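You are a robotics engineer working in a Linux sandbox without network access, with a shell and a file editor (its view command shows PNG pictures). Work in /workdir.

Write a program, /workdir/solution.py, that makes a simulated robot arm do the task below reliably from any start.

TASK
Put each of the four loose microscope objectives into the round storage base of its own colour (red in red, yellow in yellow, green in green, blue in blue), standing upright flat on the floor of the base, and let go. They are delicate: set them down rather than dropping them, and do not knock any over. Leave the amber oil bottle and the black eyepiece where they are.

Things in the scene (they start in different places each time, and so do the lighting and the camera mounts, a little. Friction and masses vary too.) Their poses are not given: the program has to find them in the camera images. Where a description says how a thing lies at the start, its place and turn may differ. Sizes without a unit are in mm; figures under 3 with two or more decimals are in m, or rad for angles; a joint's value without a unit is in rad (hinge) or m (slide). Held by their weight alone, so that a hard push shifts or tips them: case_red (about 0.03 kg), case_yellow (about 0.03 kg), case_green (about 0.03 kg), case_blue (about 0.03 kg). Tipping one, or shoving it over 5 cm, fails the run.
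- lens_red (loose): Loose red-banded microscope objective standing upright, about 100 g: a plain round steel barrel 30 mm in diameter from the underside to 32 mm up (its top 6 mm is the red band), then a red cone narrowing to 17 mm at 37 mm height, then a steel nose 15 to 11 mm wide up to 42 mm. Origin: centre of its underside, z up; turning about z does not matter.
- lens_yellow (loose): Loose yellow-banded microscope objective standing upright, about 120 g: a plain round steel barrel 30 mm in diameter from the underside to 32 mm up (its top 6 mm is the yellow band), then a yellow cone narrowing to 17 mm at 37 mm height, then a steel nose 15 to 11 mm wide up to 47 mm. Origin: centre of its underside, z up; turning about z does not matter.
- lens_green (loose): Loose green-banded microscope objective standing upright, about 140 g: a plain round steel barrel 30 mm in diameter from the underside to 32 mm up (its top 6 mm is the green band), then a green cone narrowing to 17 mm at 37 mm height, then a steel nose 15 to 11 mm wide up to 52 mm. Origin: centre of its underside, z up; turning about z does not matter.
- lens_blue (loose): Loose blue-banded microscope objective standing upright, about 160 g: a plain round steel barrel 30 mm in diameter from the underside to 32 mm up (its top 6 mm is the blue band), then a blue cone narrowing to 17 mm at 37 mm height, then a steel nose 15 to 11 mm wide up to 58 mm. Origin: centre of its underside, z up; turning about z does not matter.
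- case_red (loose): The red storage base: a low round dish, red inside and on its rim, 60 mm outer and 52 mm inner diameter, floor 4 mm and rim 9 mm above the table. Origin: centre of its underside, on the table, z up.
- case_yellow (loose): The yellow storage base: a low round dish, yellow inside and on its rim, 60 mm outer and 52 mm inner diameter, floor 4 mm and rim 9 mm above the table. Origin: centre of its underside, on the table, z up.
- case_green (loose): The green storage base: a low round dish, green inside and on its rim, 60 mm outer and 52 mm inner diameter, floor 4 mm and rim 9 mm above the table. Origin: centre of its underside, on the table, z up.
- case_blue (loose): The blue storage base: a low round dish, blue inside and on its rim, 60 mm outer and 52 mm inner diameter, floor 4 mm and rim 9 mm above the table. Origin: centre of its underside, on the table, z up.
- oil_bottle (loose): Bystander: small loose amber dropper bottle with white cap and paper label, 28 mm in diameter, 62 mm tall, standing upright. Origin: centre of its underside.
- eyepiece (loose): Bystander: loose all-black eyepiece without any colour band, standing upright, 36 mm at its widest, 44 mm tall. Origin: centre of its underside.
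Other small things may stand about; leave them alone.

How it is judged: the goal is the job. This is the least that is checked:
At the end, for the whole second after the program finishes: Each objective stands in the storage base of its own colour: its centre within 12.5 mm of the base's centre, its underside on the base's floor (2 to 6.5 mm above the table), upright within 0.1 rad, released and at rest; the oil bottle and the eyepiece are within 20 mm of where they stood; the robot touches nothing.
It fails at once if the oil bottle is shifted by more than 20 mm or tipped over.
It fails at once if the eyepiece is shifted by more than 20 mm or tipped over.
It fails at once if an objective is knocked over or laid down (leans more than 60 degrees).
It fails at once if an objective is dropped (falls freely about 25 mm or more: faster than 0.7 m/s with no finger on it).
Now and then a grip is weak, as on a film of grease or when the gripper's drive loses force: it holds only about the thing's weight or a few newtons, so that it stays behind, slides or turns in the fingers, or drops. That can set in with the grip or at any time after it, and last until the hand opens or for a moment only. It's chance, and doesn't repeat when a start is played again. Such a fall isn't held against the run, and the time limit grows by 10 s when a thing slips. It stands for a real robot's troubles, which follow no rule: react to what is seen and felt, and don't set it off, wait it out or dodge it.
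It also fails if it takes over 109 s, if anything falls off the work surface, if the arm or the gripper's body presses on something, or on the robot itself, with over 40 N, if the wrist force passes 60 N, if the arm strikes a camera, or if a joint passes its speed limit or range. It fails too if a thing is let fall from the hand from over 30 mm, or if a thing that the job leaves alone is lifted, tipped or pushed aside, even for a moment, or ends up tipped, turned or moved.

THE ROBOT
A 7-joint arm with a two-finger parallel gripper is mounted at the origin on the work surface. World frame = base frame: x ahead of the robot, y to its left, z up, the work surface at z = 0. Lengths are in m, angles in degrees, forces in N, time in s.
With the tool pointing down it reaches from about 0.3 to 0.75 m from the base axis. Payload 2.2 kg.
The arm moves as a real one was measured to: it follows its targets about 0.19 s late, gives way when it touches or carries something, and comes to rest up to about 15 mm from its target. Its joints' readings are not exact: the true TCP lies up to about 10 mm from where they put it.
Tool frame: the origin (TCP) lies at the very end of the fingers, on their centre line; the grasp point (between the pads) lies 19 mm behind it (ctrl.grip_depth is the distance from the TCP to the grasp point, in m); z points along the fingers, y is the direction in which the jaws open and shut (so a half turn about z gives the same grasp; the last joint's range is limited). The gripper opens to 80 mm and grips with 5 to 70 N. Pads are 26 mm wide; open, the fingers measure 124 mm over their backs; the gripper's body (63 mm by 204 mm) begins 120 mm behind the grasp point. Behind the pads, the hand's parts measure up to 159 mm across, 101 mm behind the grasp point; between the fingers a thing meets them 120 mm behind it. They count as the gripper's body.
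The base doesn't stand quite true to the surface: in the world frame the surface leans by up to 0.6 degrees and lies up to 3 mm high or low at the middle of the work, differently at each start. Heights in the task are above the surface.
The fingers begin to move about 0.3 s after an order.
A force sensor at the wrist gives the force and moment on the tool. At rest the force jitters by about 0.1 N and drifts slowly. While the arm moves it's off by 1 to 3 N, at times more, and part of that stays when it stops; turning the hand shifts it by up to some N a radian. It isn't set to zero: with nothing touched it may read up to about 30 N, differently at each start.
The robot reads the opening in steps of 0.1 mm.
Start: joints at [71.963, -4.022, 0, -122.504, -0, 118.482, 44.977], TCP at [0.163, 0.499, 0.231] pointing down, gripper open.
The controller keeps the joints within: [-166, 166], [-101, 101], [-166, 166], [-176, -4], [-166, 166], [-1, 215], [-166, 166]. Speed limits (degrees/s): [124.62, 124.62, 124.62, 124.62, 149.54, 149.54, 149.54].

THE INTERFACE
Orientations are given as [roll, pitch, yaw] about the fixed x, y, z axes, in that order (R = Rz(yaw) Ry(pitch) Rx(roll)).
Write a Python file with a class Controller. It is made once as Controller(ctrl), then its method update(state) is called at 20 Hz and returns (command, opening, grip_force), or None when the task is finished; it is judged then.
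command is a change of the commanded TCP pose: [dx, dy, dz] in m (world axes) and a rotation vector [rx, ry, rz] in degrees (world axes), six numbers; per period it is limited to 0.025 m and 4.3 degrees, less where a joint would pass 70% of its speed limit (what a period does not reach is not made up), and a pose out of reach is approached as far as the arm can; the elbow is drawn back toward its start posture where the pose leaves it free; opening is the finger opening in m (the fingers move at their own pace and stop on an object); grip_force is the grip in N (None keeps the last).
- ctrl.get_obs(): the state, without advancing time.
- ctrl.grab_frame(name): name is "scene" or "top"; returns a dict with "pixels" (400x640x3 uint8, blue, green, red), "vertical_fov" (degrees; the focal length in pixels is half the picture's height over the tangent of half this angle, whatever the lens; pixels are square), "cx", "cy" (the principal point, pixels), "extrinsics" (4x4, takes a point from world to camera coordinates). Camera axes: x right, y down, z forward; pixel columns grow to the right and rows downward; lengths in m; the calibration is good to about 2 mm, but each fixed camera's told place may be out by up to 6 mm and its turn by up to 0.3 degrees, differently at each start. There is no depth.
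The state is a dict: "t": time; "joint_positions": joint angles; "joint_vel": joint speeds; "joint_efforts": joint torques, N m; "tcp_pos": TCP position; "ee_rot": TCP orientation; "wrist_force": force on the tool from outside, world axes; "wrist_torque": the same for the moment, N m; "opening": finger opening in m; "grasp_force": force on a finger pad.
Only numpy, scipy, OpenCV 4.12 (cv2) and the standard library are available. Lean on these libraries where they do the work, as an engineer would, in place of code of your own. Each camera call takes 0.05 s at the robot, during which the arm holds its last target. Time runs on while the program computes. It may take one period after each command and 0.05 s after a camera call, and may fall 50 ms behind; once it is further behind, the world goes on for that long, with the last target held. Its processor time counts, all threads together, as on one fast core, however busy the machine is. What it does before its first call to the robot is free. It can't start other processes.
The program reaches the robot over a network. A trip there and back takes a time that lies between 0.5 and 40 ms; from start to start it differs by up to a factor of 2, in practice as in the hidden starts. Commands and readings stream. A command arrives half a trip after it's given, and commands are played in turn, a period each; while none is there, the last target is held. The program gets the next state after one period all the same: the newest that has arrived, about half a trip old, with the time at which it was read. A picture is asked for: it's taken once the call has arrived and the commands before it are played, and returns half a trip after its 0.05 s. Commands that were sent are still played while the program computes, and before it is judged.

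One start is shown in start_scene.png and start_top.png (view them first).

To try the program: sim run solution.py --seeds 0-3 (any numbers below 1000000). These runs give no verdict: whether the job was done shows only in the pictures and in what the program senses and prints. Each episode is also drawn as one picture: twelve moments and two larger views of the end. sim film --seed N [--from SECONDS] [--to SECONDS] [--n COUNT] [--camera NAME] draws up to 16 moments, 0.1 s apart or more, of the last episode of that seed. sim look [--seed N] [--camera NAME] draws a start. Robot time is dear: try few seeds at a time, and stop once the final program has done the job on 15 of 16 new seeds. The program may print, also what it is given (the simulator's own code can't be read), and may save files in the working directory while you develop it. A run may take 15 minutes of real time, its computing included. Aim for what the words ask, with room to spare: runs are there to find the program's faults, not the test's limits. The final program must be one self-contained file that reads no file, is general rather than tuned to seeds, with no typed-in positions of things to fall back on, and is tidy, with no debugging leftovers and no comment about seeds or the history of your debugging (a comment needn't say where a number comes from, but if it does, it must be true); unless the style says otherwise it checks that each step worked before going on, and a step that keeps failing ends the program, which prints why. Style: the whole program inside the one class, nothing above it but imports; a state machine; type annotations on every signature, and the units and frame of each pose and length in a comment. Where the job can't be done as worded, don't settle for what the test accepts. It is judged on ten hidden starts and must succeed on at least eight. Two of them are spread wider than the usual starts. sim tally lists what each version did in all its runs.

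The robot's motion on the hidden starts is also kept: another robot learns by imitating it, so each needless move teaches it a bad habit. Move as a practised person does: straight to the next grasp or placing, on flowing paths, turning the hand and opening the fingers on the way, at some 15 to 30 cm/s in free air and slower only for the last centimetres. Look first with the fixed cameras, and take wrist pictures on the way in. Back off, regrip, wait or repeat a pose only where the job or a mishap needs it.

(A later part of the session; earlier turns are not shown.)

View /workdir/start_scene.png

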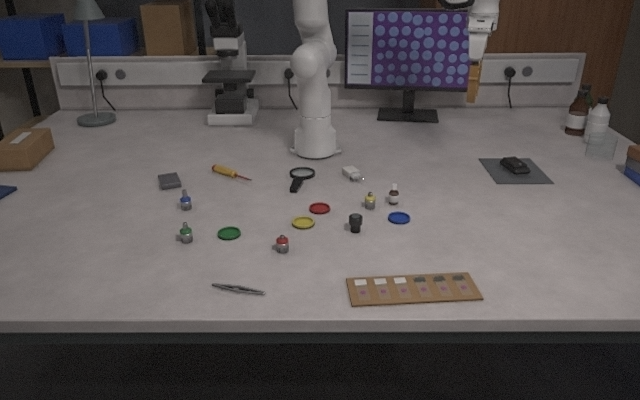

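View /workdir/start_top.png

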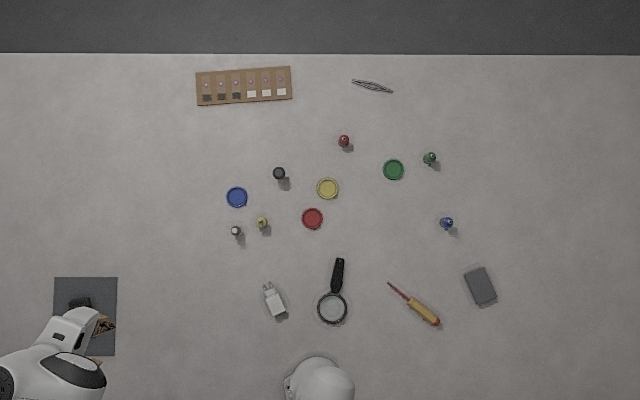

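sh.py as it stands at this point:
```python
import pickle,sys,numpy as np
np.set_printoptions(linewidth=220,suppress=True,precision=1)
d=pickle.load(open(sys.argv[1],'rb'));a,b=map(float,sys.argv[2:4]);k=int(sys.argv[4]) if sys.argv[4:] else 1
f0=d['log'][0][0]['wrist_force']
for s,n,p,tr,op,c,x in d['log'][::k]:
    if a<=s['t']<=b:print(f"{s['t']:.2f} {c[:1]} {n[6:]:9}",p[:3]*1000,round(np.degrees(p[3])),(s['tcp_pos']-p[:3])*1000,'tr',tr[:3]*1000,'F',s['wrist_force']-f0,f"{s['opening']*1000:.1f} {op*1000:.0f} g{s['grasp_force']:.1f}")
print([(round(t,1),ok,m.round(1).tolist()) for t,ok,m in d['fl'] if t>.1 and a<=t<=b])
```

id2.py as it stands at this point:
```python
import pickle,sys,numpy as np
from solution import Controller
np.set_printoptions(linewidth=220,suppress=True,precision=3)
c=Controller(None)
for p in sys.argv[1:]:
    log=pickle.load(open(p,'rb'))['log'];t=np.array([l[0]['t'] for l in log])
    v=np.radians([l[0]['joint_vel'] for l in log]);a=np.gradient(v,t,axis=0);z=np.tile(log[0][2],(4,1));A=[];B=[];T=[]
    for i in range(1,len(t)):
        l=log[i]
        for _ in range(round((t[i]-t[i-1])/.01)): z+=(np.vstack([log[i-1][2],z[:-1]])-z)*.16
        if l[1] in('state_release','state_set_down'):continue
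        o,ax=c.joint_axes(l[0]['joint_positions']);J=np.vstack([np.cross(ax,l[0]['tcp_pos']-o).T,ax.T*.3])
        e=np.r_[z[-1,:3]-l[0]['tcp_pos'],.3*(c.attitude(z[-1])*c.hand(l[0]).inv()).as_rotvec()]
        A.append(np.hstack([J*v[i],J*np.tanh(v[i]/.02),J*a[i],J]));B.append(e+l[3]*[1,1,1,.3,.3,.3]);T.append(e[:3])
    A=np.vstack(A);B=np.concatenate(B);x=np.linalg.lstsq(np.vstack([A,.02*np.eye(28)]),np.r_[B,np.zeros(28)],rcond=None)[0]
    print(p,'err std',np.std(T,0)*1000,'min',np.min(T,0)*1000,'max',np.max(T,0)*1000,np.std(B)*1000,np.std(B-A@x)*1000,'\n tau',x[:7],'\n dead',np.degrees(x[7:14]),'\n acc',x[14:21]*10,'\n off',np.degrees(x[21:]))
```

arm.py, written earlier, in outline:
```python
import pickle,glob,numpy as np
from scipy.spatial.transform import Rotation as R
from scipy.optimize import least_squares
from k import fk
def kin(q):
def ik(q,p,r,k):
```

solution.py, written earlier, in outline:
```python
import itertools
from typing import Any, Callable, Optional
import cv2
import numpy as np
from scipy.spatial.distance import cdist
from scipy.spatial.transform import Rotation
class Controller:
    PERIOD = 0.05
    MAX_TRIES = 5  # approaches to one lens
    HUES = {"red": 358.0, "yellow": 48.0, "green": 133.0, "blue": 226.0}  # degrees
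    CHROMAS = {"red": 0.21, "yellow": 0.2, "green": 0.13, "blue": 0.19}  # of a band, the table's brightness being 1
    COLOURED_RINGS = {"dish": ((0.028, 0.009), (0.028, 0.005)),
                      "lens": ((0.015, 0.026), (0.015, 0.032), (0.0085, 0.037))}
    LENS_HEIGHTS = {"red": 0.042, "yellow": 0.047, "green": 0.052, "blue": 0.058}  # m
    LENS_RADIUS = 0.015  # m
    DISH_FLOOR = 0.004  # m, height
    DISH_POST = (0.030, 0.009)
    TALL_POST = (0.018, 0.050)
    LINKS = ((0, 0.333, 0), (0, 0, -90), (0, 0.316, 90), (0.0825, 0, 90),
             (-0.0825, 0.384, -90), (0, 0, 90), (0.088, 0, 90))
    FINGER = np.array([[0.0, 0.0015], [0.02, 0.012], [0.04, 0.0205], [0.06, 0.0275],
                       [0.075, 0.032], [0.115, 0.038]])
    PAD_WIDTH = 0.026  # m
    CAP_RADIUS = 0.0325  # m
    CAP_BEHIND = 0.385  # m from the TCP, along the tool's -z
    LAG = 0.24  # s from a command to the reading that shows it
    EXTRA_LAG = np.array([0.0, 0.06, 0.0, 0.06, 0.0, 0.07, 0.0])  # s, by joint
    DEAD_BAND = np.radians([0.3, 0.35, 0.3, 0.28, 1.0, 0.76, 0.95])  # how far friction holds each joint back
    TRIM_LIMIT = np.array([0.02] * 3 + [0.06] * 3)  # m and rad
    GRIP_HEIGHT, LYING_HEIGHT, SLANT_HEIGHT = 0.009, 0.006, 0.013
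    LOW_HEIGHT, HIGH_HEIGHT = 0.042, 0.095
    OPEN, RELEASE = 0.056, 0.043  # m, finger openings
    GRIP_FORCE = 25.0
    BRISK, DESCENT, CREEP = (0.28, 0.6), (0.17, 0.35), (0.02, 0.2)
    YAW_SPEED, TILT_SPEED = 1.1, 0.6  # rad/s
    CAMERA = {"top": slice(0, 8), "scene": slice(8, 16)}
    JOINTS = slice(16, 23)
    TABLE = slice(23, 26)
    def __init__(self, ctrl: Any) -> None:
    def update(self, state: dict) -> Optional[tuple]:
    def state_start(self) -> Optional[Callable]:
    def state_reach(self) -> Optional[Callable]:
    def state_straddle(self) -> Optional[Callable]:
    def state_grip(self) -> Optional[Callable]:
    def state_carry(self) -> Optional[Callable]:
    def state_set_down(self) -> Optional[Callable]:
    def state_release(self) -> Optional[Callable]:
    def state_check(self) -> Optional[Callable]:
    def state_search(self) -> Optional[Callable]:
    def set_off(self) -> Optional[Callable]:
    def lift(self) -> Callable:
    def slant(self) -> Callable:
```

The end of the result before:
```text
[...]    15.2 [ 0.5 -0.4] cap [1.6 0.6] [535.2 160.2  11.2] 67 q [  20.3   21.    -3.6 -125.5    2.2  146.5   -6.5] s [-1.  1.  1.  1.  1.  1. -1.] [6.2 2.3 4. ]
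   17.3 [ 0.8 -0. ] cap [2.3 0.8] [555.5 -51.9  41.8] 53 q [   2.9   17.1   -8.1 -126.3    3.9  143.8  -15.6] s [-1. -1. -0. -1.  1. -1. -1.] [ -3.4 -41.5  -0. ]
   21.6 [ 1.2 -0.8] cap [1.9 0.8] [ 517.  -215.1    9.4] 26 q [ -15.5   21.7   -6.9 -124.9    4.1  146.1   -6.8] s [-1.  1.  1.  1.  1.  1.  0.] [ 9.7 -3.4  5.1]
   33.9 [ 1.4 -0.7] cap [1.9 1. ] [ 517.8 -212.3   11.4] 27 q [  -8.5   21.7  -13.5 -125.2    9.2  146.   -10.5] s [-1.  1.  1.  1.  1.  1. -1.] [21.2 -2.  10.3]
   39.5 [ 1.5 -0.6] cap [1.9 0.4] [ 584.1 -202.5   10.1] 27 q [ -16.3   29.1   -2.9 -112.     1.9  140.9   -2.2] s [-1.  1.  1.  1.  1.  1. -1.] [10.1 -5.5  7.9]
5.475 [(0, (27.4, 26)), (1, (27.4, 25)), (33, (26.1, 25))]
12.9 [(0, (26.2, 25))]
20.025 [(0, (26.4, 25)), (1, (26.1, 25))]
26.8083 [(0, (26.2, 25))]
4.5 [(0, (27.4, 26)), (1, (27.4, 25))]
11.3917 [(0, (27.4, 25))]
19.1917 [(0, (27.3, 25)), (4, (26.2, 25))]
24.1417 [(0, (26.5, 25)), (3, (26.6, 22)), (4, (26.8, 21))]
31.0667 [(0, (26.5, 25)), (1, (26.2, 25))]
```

```bash
cd /workdir; cat > bf2.py <<'E'
import pickle,numpy as np
from scipy.linalg import block_diag
np.set_printoptions(linewidth=220,suppress=True,precision=2)
out=pickle.load(open('bf.pkl','rb'))
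def cols(a,k):
    Hq=a['H'][:,16:23];o,ax=a['ax']
    return {'joint':Hq,'backlash':Hq*a['s'],'tool':a['G']@a['R']*(a['n']=='scene'),'vel':(a['G']@a['v'])[:,None]*10*np.array([[a['n']=='top',a['n']=='scene']]),
     'cap':a['G']@np.c_[(o[6]-o[5])/.088,ax[5],ax[6]]*(a['n']=='top'),'camT':a['H'][:,:8],'camS':a['H'][:,8:16],
     'gain':Hq*np.radians(a['o']['joint_positions']-[72,-4,0,-122,0,118,45])}[k]
def run(shared,per,show=False):
    Cs=[];As=[];rs=[]
    for p,P0,obs in out:
        obs=[a for a in obs if not(a['n']=='scene' and (round(a['o']['t'],1),p[5:10]) in((11.4,'26262'),(25.5,'26262'),(4.0,'26826'),(30.5,'27052')))]
        H=np.vstack([a['H'] for a in obs]);P=P0.copy();P[16:23,16:23]=0;C=H@P@H.T+block_diag(*[a['N'] for a in obs])
        for k,sg in per.items():B=np.vstack([cols(a,k) for a in obs])*sg;C=C+B@B.T
        Cs.append(C);rs.append(np.concatenate([a['r'] for a in obs]));As.append(np.vstack([np.hstack([cols(a,k)*sg for k,sg in shared.items()]+[np.zeros((2,1))]) for a in obs]))
    C=block_diag(*Cs);A=np.vstack(As);r=np.concatenate(rs);K=C+A@A.T;w=np.linalg.solve(K,r)
    x=A.T@w;sd=np.sqrt(np.diag(np.eye(len(x))-A.T@np.linalg.solve(K,A)));sc=np.concatenate([np.full(cols(out[0][2][0],k).shape[1],sg) for k,sg in shared.items()]+[[0]])
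    print(shared,per,'nll',round(.5*(r@w+np.linalg.slogdet(K)[1]),1),'chi',round(r@w/len(r),2),'\n    ',x*sc*1000,'\n    ',sd*sc*1000)
for j in(.004,.008,.015):run({},{'joint':j})
for j in(.001,.002,.004):run({'joint':.02},{'joint':j})
for k in('backlash','tool','vel','cap','camT','camS','gain'):run({'joint':.02,k:.005},{'joint':.002})
for k in('backlash','tool','gain'):run({'joint':.02},{'joint':.002,k:.002})
E
python3 bf2.py
```

```text
{} {'joint': 0.004} nll -8.0 chi 1.11 
     [0.] 
     [0.]
{} {'joint': 0.008} nll -46.3 chi 0.67 
     [0.] 
     [0.]
{} {'joint': 0.015} nll -46.7 chi 0.48 
     [0.] 
     [0.]
{'joint': 0.02} {'joint': 0.001} nll -104.4 chi 0.44 
     [ 0.26 -6.02  3.34 -7.11 25.6  -4.87  0.5   0.  ] 
     [ 1.73  1.28  1.77  1.33  1.62  1.84 19.96  0.  ]
{'joint': 0.02} {'joint': 0.002} nll -100.0 chi 0.43 
     [ 0.22 -6.03  3.4  -7.15 25.52 -4.76  0.5   0.  ] 
     [ 1.85  1.43  1.89  1.48  1.74  1.95 19.96  0.  ]
{'joint': 0.02} {'joint': 0.004} nll -89.9 chi 0.41 
     [ 0.12 -6.01  3.54 -7.19 25.32 -4.64  0.51  0.  ] 
     [ 2.24  1.89  2.28  1.93  2.14  2.33 19.96  0.  ]
{'joint': 0.02, 'backlash': 0.005} {'joint': 0.002} nll -87.2 chi 0.41 
     [ 0.09 -5.96  3.43 -7.23 25.58 -5.25  0.68  0.12 -0.29  0.31 -0.17 -0.44  0.46 -0.02  0.  ] 
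     [ 1.89  1.51  1.9   1.48  1.77  2.2  19.97  0.22  0.51  0.18  0.39  0.77  1.22  5.    0.  ]
{'joint': 0.02, 'tool': 0.005} {'joint': 0.002} nll -94.5 chi 0.42 
     [ 0.49 -5.45  3.07 -7.01 24.64 -4.01  0.4  -0.06 -0.5  -0.44  0.  ] 
     [ 1.89  1.67  1.97  1.49  2.64  2.18 19.96  0.5   0.61  0.91  0.  ]
{'joint': 0.02, 'vel': 0.005} {'joint': 0.002} nll -94.1 chi 0.42 
     [ 0.21 -5.86  3.5  -6.96 25.61 -4.89  0.76  0.1   0.14  0.  ] 
     [ 1.87  1.46  1.92  1.49  1.76  2.03 19.97  0.11  0.36  0.  ]
{'joint': 0.02, 'cap': 0.005} {'joint': 0.002} nll -97.5 chi 0.41 
     [ 1.1  -5.87  3.37 -7.21 21.85 -3.73  0.33 -0.69  0.93 -2.77  0.  ] 
     [ 2.04  1.51  1.92  2.2   4.27  3.7  19.96  1.12  0.92  1.61  0.  ]
{'joint': 0.02, 'camT': 0.005} {'joint': 0.002} nll -95.5 chi 0.4 
     [ 4.98 -5.58  0.61 -8.35 19.   -0.59  0.54  1.9  -1.15 -2.49  0.25 -0.22  3.45 -0.59  1.65  0.  ] 
     [ 3.67  1.58  2.64  1.69  5.02  2.99 19.97  1.9   2.15  3.31  2.23  1.73  2.79  3.46  4.41  0.  ]
{'joint': 0.02, 'camS': 0.005} {'joint': 0.002} nll -95.0 chi 0.41 
     [ 1.43 -5.36  1.4  -7.28 19.78 -7.98  0.31  2.84 -0.33 -1.21 -0.05 -0.79  0.27  1.76 -0.32  0.  ] 
     [ 2.    1.75  2.38  1.55  4.09  4.51 19.96  3.67  2.96  4.2   2.    2.1   1.45  3.67  4.91  0.  ]
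{'joint': 0.02, 'gain': 0.005} {'joint': 0.002} nll -99.0 chi 0.4 
     [-1.61 -6.61  3.8  -4.22 25.36 -7.65  0.5  -0.98  5.05 -0.15  4.19 -0.97  2.26 -0.05  0.  ] 
     [ 2.79  2.21  1.92  2.45  1.83  2.69 19.96  1.47  2.13  1.64  1.92  4.66  3.92  5.    0.  ]
{'joint': 0.02} {'joint': 0.002, 'backlash': 0.002} nll -75.7 chi 0.37 
     [ 0.29 -6.23  3.4  -7.32 25.98 -4.99  0.61  0.  ] 
     [ 2.1   1.53  2.1   1.51  1.88  2.08 19.97  0.  ]
{'joint': 0.02} {'joint': 0.002, 'tool': 0.002} nll -90.4 chi 0.4 
     [ 0.29 -5.77  3.24 -7.12 24.99 -3.99  0.45  0.  ] 
     [ 1.91  1.53  2.    1.49  2.43  2.19 19.96  0.  ]
{'joint': 0.02} {'joint': 0.002, 'gain': 0.002} nll -95.4 chi 0.42 
     [-0.23 -6.05  3.66 -6.76 25.44 -4.99  0.58  0.  ] 
     [ 2.07  1.58  1.96  1.68  1.8   2.01 19.96  0.  ]
```

```bash
cd /workdir; python3 sh.py runs/27061* 32.2 36.8 2 | cut -c1-130; cat > tr.py <<'E'
import pickle,sys,numpy as np
np.set_printoptions(linewidth=220,suppress=True,precision=1)
for p in sys.argv[1:]:
    log=pickle.load(open(p,'rb'))['log'];t=np.array([l[0]['t'] for l in log]);P=np.array([l[2][:3] for l in log]);M=np.array([l[0]['tcp_pos'] for l in log]);tc=np.r_[t[1:]-.05,t[-1]]
    print(p,end=' ')
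    for lag in(.2,.24,.28):
        e=M-np.stack([np.interp(t-lag,tc,P[:,k]) for k in range(3)],1);print(lag,e.std(0)*1000,end=' ')
        if lag==.24:E=e
    print('zmin',E[:,2].min()*1000//1)
    o=[]
    for i in range(1,len(t)):
        if log[i][1] in('state_grip','state_release') and log[i-1][1]!=log[i][1]:
            j=i
            while M[j,2]<M[i,2]+(.035 if log[i][1]=='state_grip' else .008) and j>0:j-=1
            o.append(f"{log[i][1][6]}{np.linalg.norm(M[j:i+1,:2]-P[i,:2],axis=1).max()*1000:.0f}/{np.linalg.norm(M[i,:2]-P[i,:2])*1000:.0f}"+(f"z{(M[i:i+12,2]-P[i,2]).min()*1000:.0f}"))
    print('   ',' '.join(o))
E
python3 tr.py runs/268* runs/270*; python3 id2.py runs/270*
```

```text
32.23 r reach     [ 486.2 -145.8  105.3] 31 [-32.   64.   20.5] tr [-3.3  1.3  2.2] F [ 0.5 -2.2  1. ] 56.1 56 g0.0
32.33 r reach     [ 497.5 -168.4  100.8] 29 [-31.1  61.7  20.5] tr [-3.3  1.3  2.2] F [-0.2 -0.9  1.4] 56.1 56 g0.0
32.43 r reach     [ 506.3 -185.9   97.3] 28 [-27.7  53.9  19.5] tr [-3.3  1.3  2.1] F [-2.1 -0.5  2.3] 56.1 56 g0.0
32.53 r reach     [ 512.4 -198.    92.5] 27 [-21.9  41.2  19.5] tr [-3.3  1.3  2. ] F [-0.6 -1.3  1.3] 56.1 56 g0.0
32.63 r reach     [ 515.8 -204.9   85.2] 27 [-15.5  25.9  21.6] tr [-3.3  1.4  1.9] F [-1.3 -0.7 -0.9] 56.1 56 g0.0
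32.73 r reach     [ 516.6 -206.6   75.4] 27 [-9.4 11.7 25.3] tr [-3.3  1.7  1.8] F [-0.1 -2.1  1.1] 56.1 56 g0.0
32.83 r straddle  [ 516.2 -208.4   62.4] 27 [-5.2  4.8 30.6] tr [-2.9  2.1  1.6] F [-0.4 -1.6 -0.9] 56.1 56 g0.0
32.93 r straddle  [ 515.5 -211.7   46.1] 27 [-3.1  4.9 36.2] tr [-2.3  2.3  1.6] F [-0.5 -0.8  1.7] 56.1 56 g0.0
33.03 r straddle  [ 515.4 -212.2   31.8] 27 [-3.4  5.1 36.8] tr [-1.5  2.4  1.6] F [-1.   0.2  0.6] 55.9 56 g0.0
33.13 r straddle  [ 515.4 -212.2   21.1] 27 [-3.2  4.1 31.6] tr [-0.7  2.2  1.8] F [-0.5  0.8 -1. ] 55.9 56 g0.0
33.23 r straddle  [ 515.4 -212.2   13.8] 27 [-4.2  2.8 22.1] tr [0.1 1.6 2. ] F [-0.2 -0.3 -1.4] 55.9 56 g0.0
33.33 r straddle  [ 515.4 -212.2   10.1] 27 [-5.7  2.2 11.7] tr [1.2 1.2 2.5] F [1.5 1.3 0.3] 55.9 56 g0.0
33.43 r straddle  [ 515.4 -212.2    9.5] 27 [-6.8  2.2  2.6] tr [2.5 0.7 3.3] F [0.1 0.2 0.4] 55.9 56 g0.0
33.53 r straddle  [ 515.4 -212.2    9.5] 27 [-7.   1.6 -2.1] tr [3.9 0.4 4.3] F [-1.  -0.5 -0.4] 55.9 56 g0.0
33.63 r straddle  [ 515.4 -212.2    9.5] 27 [-5.5  1.1 -2.2] tr [5.1 0.1 4.9] F [-0.5 -0.1 -0.1] 55.9 56 g0.0
33.73 r straddle  [ 515.4 -212.2    9.5] 27 [-2.1  0.3 -0.3] tr [5.7 0.  5. ] F [-0.4 -1.  -0.3] 55.9 0 g0.0
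34.00 r grip      [ 515.4 -212.2    9.5] 27 [ 3.6 -0.2  2.4] tr [5.  0.1 4.6] F [-0.3  0.2  0. ] 55.9 0 g0.0
34.10 r grip      [ 515.4 -212.2    9.5] 27 [ 3.8 -0.3  2.4] tr [4.2 0.1 4.1] F [-0.1  0.   0. ] 54.9 0 g0.0
34.20 r grip      [ 515.4 -212.2    9.5] 27 [4.  0.  2.3] tr [3.4 0.2 3.6] F [-0.2  0.3  0. ] 46.7 0 g0.0
34.30 r grip      [ 515.4 -212.2    9.5] 27 [4.1 0.2 2.1] tr [2.6 0.1 3.2] F [-0.1  0.3 -0.1] 37.0 0 g0.0
34.40 r grip      [ 515.4 -212.2    9.5] 27 [4.2 0.  1.9] tr [1.8 0.1 2.8] F [0.2 0.5 0.9] 27.1 0 g15.4
34.50 r carry     [ 515.4 -212.2   12.5] 27 [ 4.2 -0.1 -1.1] tr [1.  0.1 2.4] F [-0.4  0.6  1.7] 26.0 0 g25.0
34.60 r carry     [ 515.4 -212.2   21.5] 27 [  4.2  -0.2 -10.1] tr [0.1 0.1 2.1] F [0.3 0.2 0.9] 26.0 0 g25.0
34.70 r carry     [ 515.1 -211.5   33.4] 27 [  4.5  -1.  -21.8] tr [-0.7  0.2  1.9] F [ 0.   0.1 -1.5] 26.0 0 g25.0
34.80 r carry     [ 512.7 -206.    39.7] 27 [  6.6  -6.6 -25.7] tr [-1.5  0.3  1.9] F [-1.3 -0.2 -2.3] 26.0 0 g25.0
34.90 r carry     [ 507.9 -195.    40.7] 27 [ 10.5 -16.9 -19.2] tr [-2.   0.3  2.1] F [-0.2  0.9 -0.8] 26.0 0 g25.0
35.00 r carry     [ 500.8 -178.6   40.7] 27 [ 17.9 -31.1  -9.9] tr [-2.3  0.3  2.3] F [ 0.7 -1.  -0.8] 26.0 0 g25.0
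35.10 r carry     [ 491.3 -156.6   40.7] 27 [ 25.2 -45.4  -4. ] tr [-2.4  0.2  2.5] F [-0.6 -1.   0.1] 26.0 0 g25.0
35.20 r carry     [ 480.9 -132.6   40.7] 27 [ 28.8 -56.   -2.2] tr [-2.5  0.2  2.5] F [-0.1 -1.2 -0.8] 26.0 0 g25.0
35.30 r carry     [ 472.8 -113.8   40.7] 27 [ 28.1 -56.1  -2.8] tr [-2.6  0.2  2.5] F [-0.5 -2.1 -1.9] 26.0 0 g25.0
35.40 r carry     [ 467.  -100.6   40.7] 27 [ 23.6 -45.5  -4.1] tr [-2.6  0.2  2.6] F [ 2.8 -1.5 -1.6] 26.0 0 g25.0
35.50 r carry     [463.7 -92.9  40.5] 27 [ 17.4 -29.   -4.5] tr [-2.7  0.1  2.7] F [-1.  -0.2 -1.9] 26.0 0 g25.0
35.60 r carry     [462.7 -90.6  37.8] 27 [ 10.9 -12.   -1.1] tr [-2.9 -0.3  3. ] F [-1.2 -0.3 -3.3] 26.0 0 g25.0
35.70 r set_down  [463.  -90.3  31.5] 27 [ 5.6 -0.5  6.3] tr [-3.3 -1.2  3.3] F [-1.3  0.5 -0.8] 26.0 0 g25.0
35.80 r set_down  [463.4 -89.8  24.6] 27 [ 2.2  3.1 12.6] tr [-3.9 -2.2  3.6] F [-0.5  0.4  0. ] 26.0 0 g25.0
35.90 r set_down  [463.5 -89.7  21. ] 27 [-0.6  2.2 12.5] tr [-4.  -2.9  3.9] F [-0.  -0.5 -1.6] 26.0 0 g25.0
36.00 r set_down  [463.5 -89.7  18.8] 27 [-3.2  0.1  9. ] tr [-3.6 -3.2  4.1] F [-1.  -0.2 -1.9] 26.0 0 g25.0
36.10 r set_down  [463.5 -89.7  16.8] 27 [-5.4 -1.9  5.7] tr [-2.6 -2.9  4.2] F [-0.8 -0.6 -2.2] 26.0 0 g25.0
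36.20 r set_down  [463.5 -89.7  14.8] 27 [-6.1 -3.2  4.5] tr [-1.4 -2.3  4.3] F [-0.5  0.1 -2.1] 26.0 0 g25.0
36.30 r set_down  [463.5 -89.7  12.8] 27 [-6.1 -3.8  4.5] tr [-0.2 -1.6  4.5] F [ 0.3  0.2 -1.7] 26.0 0 g25.0
36.40 r set_down  [463.5 -89.7  10.8] 27 [-5.5 -3.4  5.2] tr [ 0.9 -0.9  4.5] F [-0.8 -0.1  2.2] 26.0 0 g25.0
36.50 r release   [463.5 -89.7  15.9] 27 [-4.4 -2.9  0.1] tr [ 0.9 -0.9  4.5] F [-0.5 -0.   0.5] 26.0 43 g25.0
36.60 r release   [463.5 -89.7  15.9] 27 [-3.4 -2.2  0. ] tr [ 0.9 -0.9  4.5] F [-0.9 -0.5  1. ] 26.0 43 g25.0
36.70 r release   [463.5 -89.7  15.9] 27 [-3.  -1.6  0.2] tr [ 0.9 -0.9  4.5] F [-0.4 -0.2 -0.7] 26.0 43 g25.0
36.80 r release   [463.5 -89.7  15.9] 27 [-2.9 -1.   0.2] tr [ 0.9 -0.9  4.5] F [-0.2  0.2 -0.6] 26.5 43 g17.6
[(34.0, True, [0.2, 0.1]), (34.0, True, [0.4, -0.4])]
runs/26807_5317.pkl 0.2 [5.6 5.6 4.4] 0.24 [4.3 2.8 3.6] 0.28 [4.9 6.7 5. ] zmin -8.0
    g5/1z-2 r8/1z-0 g5/2z-1 r8/1z-0 g6/2z-3 r8/1z-0 g6/1z-1 r9/1z-0
runs/26826_3369.pkl 0.2 [6.2 5.2 5.5] 0.24 [4.  2.5 4. ] 0.28 [4.2 4.4 4.4] zmin -9.0
    g3/3z-3 r4/1z-0 g5/2z-0 r6/3z-0 g7/3z-0 r7/1z-0 g4/2z-3 r2/1z-3 g7/1z-3 r7/2z-0
runs/27043_19337.pkl 0.2 [6.3 5.  4.5] 0.24 [4.5 2.7 3.5] 0.28 [4.1 5.6 4.6] zmin -10.0
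    g3/2z-3 r6/3z-0 g9/1z1 r7/1z-0 g7/1z0 r7/1z-0 g8/1z2 r6/2z-0
runs/27046_13188.pkl 0.2 [7.1 5.8 3.9] 0.24 [4.8 3.  2.9] 0.28 [4.4 5.5 3.8] zmin -8.0
    g3/2z-4 r3/2z-0 g8/1z-2 r6/1z-0 g8/2z2 r5/2z-0 g7/2z0 r5/1z-0
runs/27052_10418.pkl 0.2 [5.9 4.7 4.4] 0.24 [4.4 2.4 3.5] 0.28 [4.1 5.3 4.7] zmin -9.0
    g6/1z-1 r5/1z-0 g4/2z-2 r7/2z-0 g8/1z1 r10/0z-0 g6/1z-2 r8/1z-1 g6/1z0 r8/2z-0
runs/27061_23190.pkl 0.2 [5.  6.1 4.8] 0.24 [3.9 2.6 3.6] 0.28 [4.4 4.4 4.3] zmin -8.0
    g6/2z-0 r4/4z-4 g8/1z-1 r5/2z-0 g7/2z1 r4/1z-0 g5/2z-2 r4/4z-4 g7/0z1 r7/5z0 g5/1z-0 r8/1z-0
runs/27043_19337.pkl err std [4.264 5.266 4.711] min [-11.315 -12.709 -16.232] max [ 8.095 16.212 10.   ] 4.391501809319073 2.5061585978241365 
 tau [-0.03   0.004 -0.032  0.006 -0.015  0.01  -0.001] 
 dead [-0.09  -0.148  0.034  0.148  0.369  0.02   0.162] 
 acc [0.086 0.075 0.076 0.078 0.126 0.06  0.032] 
 off [-0.641 -0.562  0.686 -0.295 -0.136 -0.197  0.434]
runs/27046_13188.pkl err std [4.499 5.35  4.136] min [-13.194 -12.011 -13.653] max [ 8.183 13.959 12.364] 4.4643255895555365 2.9585367143898176 
 tau [-0.023  0.021 -0.03   0.005 -0.037  0.007 -0.029] 
 dead [-0.144 -0.289 -0.06   0.136  0.178  0.175  0.392] 
 acc [0.096 0.074 0.083 0.063 0.021 0.033 0.035] 
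 off [ 0.112 -0.579 -0.08  -0.366  0.359 -0.22  -0.114]
runs/27052_10418.pkl err std [4.217 5.15  5.104] min [-12.985 -15.656 -14.1  ] max [ 8.413 13.242 12.996] 4.383345132677266 2.611468815309254 
 tau [-0.021  0.008 -0.042 -0.007 -0.034  0.012 -0.023] 
 dead [-0.123 -0.24   0.012  0.232  0.337  0.132  0.476] 
 acc [0.088 0.092 0.082 0.072 0.012 0.057 0.011] 
 off [ 0.093 -0.562 -0.05  -0.366  0.265 -0.092  0.104]
runs/27061_23190.pkl err std [4.214 4.264 4.685] min [-12.386 -12.489 -14.531] max [ 7.081 13.248 10.136] 4.141043605143151 2.7992096590691706 
 tau [-0.009  0.013 -0.021 -0.012 -0.07  -0.001 -0.035] 
 dead [-0.235 -0.285 -0.136  0.168  0.36   0.122  0.384] 
 acc [0.085 0.087 0.076 0.07  0.031 0.045 0.028] 
 off [-0.036 -0.533  0.061 -0.252  0.331 -0.252 -0.111]
```

```bash
cd /workdir; cat > id3.py <<'E'
import pickle,glob,numpy as np
from arm import *
from solution import Controller
D=[]
for p in sorted(glob.glob('runs/*.pkl')):
    log=pickle.load(open(p,'rb'))['log'];c=Controller(None)
    t=np.array([l[0]['t'] for l in log]);tc=np.r_[t[1:]-.05,t[-1]];q=np.radians([l[0]['joint_positions'] for l in log]);qd=[];prev=log[0][2]
    for i,l in enumerate(log):
        lead=l[3].copy()
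        if p[5:8] not in('262',):
            c.obs=l[0];tw=np.r_[l[2][:3]-prev[:3],(c.attitude(l[2])*c.attitude(prev).inv()).as_rotvec()]/.05
            if i+1<len(log) and log[i+1][1]=='state_release' and l[1]!='state_release':tw[:]=0
            lead+=c.friction_lead(tw);prev=l[2]
        P=l[2][:3]+lead[:3];Rm=(R.from_rotvec(lead[3:])*c.attitude(l[2])).as_matrix();z=q[min(i+5,len(q)-1)].copy()
        for it in range(3):
            a,b,J=kin(z);z+=np.linalg.pinv(J)@np.r_[P-a,R.from_matrix(Rm@b.T).as_rotvec()]
        qd.append(z)
    D.append(dict(p=p,t=t,tc=tc,q=q,qd=np.array(qd),v=np.radians([l[0]['joint_vel'] for l in log]),tau=np.array([l[0]['joint_efforts'] for l in log]),st=[l[1] for l in log],J=np.array([kin(z)[2] for z in q]),L=np.array([fk(z) for z in q])))
pickle.dump(D,open('id.pkl','wb'))
E
python3 id3.py; cat > id4.py <<'E'
import pickle,numpy as np
np.set_printoptions(linewidth=220,suppress=True,precision=2)
D=pickle.load(open('id.pkl','rb'))
def grav(L):
    ax=L[:,:3,2];o=L[:,:3,3];C=[]
    for k in range(1,7):
        m=np.arange(7)<=k
        C+=[np.cross(ax,L[k,:3,j])[:,2]*m for j in range(3)]+[np.cross(ax,o[k]-o)[:,2]*m]
    return np.array(C).T
for delay in(.03,.06,.1,.14,.18):
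  A=[];B=[]
  for d in D:
    t=d['t'];e=np.stack([np.interp(t-delay,d['tc'],d['qd'][:,j]) for j in range(7)],1)-d['q'];a=np.gradient(d['v'],t,axis=0)
    for i in range(6,len(t)-1,2):
        if d['st'][i] in('state_release','state_set_down','state_carry') or np.diff(t[i-6:i+2]).max()>.06:continue
        J=d['J'][i];v=d['v'][i];Kt=J[:3].T@J[:3];Kr=J[3:].T@J[3:]
        A.append(np.hstack([np.diag(e[i]),np.c_[Kt@e[i],Kr@e[i]],-np.diag(v),-np.c_[Kt@v,Kr@v],np.diag(np.tanh(v/.01)),np.diag(a[i]),np.eye(7),grav(d['L'][i])]));B.append(d['tau'][i])
  A=np.vstack(A);B=np.concatenate(B);x=np.linalg.lstsq(A,B,rcond=1e-9)[0]
  print(delay,(B-A@x).reshape(-1,7).std(0),'\nK',x[:9],'\nD',x[9:18],'\nf',x[18:25],'\nM',x[25:32])
E
python3 id4.py
```

```text
0.03 [0.47 0.38 0.39 0.34 0.25 0.23 0.09] 
K [ 14.95  -5.13 -13.89 -10.71  26.    11.03   7.64  99.78   5.76] 
D [ 4.82 -1.82 -1.22 -2.72  6.05  1.66  1.82 18.24  1.14] 
f [0.88 0.97 0.64 0.84 0.3  0.26 0.17] 
M [ 0.3   1.3   0.76  0.51 -0.42 -0.14 -0.15]
0.06 [0.45 0.35 0.38 0.33 0.22 0.22 0.08] 
K [ 23.59  -1.56 -16.82 -10.71  30.41  15.79   8.41 125.32   6.48] 
D [ 6.15 -0.85 -1.38 -2.38  6.27  2.34  1.77 20.25  1.12] 
f [0.85 0.88 0.63 0.79 0.2  0.15 0.15] 
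M [ 0.19  1.11  0.75  0.44 -0.35 -0.18 -0.12]
0.1 [0.41 0.3  0.37 0.32 0.19 0.21 0.08] 
K [ 34.63   9.38 -22.27 -10.35  35.13  25.25   9.06 171.24   6.27] 
D [ 7.08  1.68 -1.58 -1.75  5.97  3.48  1.56 22.54  0.81] 
f [ 0.8   0.69  0.62  0.7   0.11 -0.03  0.14] 
M [ 0.21  0.8   0.79  0.36 -0.17 -0.21 -0.06]
0.14 [0.4  0.28 0.39 0.33 0.18 0.23 0.08] 
K [ 42.79  24.65 -26.5  -10.36  36.91  35.67   9.31 215.77   4.21] 
D [ 6.77  4.51 -1.35 -1.15  4.9   4.16  1.21 21.47  0.26] 
f [ 0.76  0.54  0.62  0.62  0.09 -0.18  0.16] 
M [ 0.48  0.65  0.87  0.39  0.07 -0.17  0.  ]
0.18 [0.41 0.38 0.43 0.4  0.19 0.24 0.09] 
K [ 45.91  33.76 -27.4  -10.28  35.27  39.64   9.39 226.73   2.26] 
D [ 5.18  5.5  -0.85 -0.66  3.33  3.46  0.83 14.83 -0.06] 
f [ 0.75  0.55  0.64  0.61  0.15 -0.19  0.17] 
M [ 0.96  0.88  1.04  0.5   0.3  -0.06  0.05]
```

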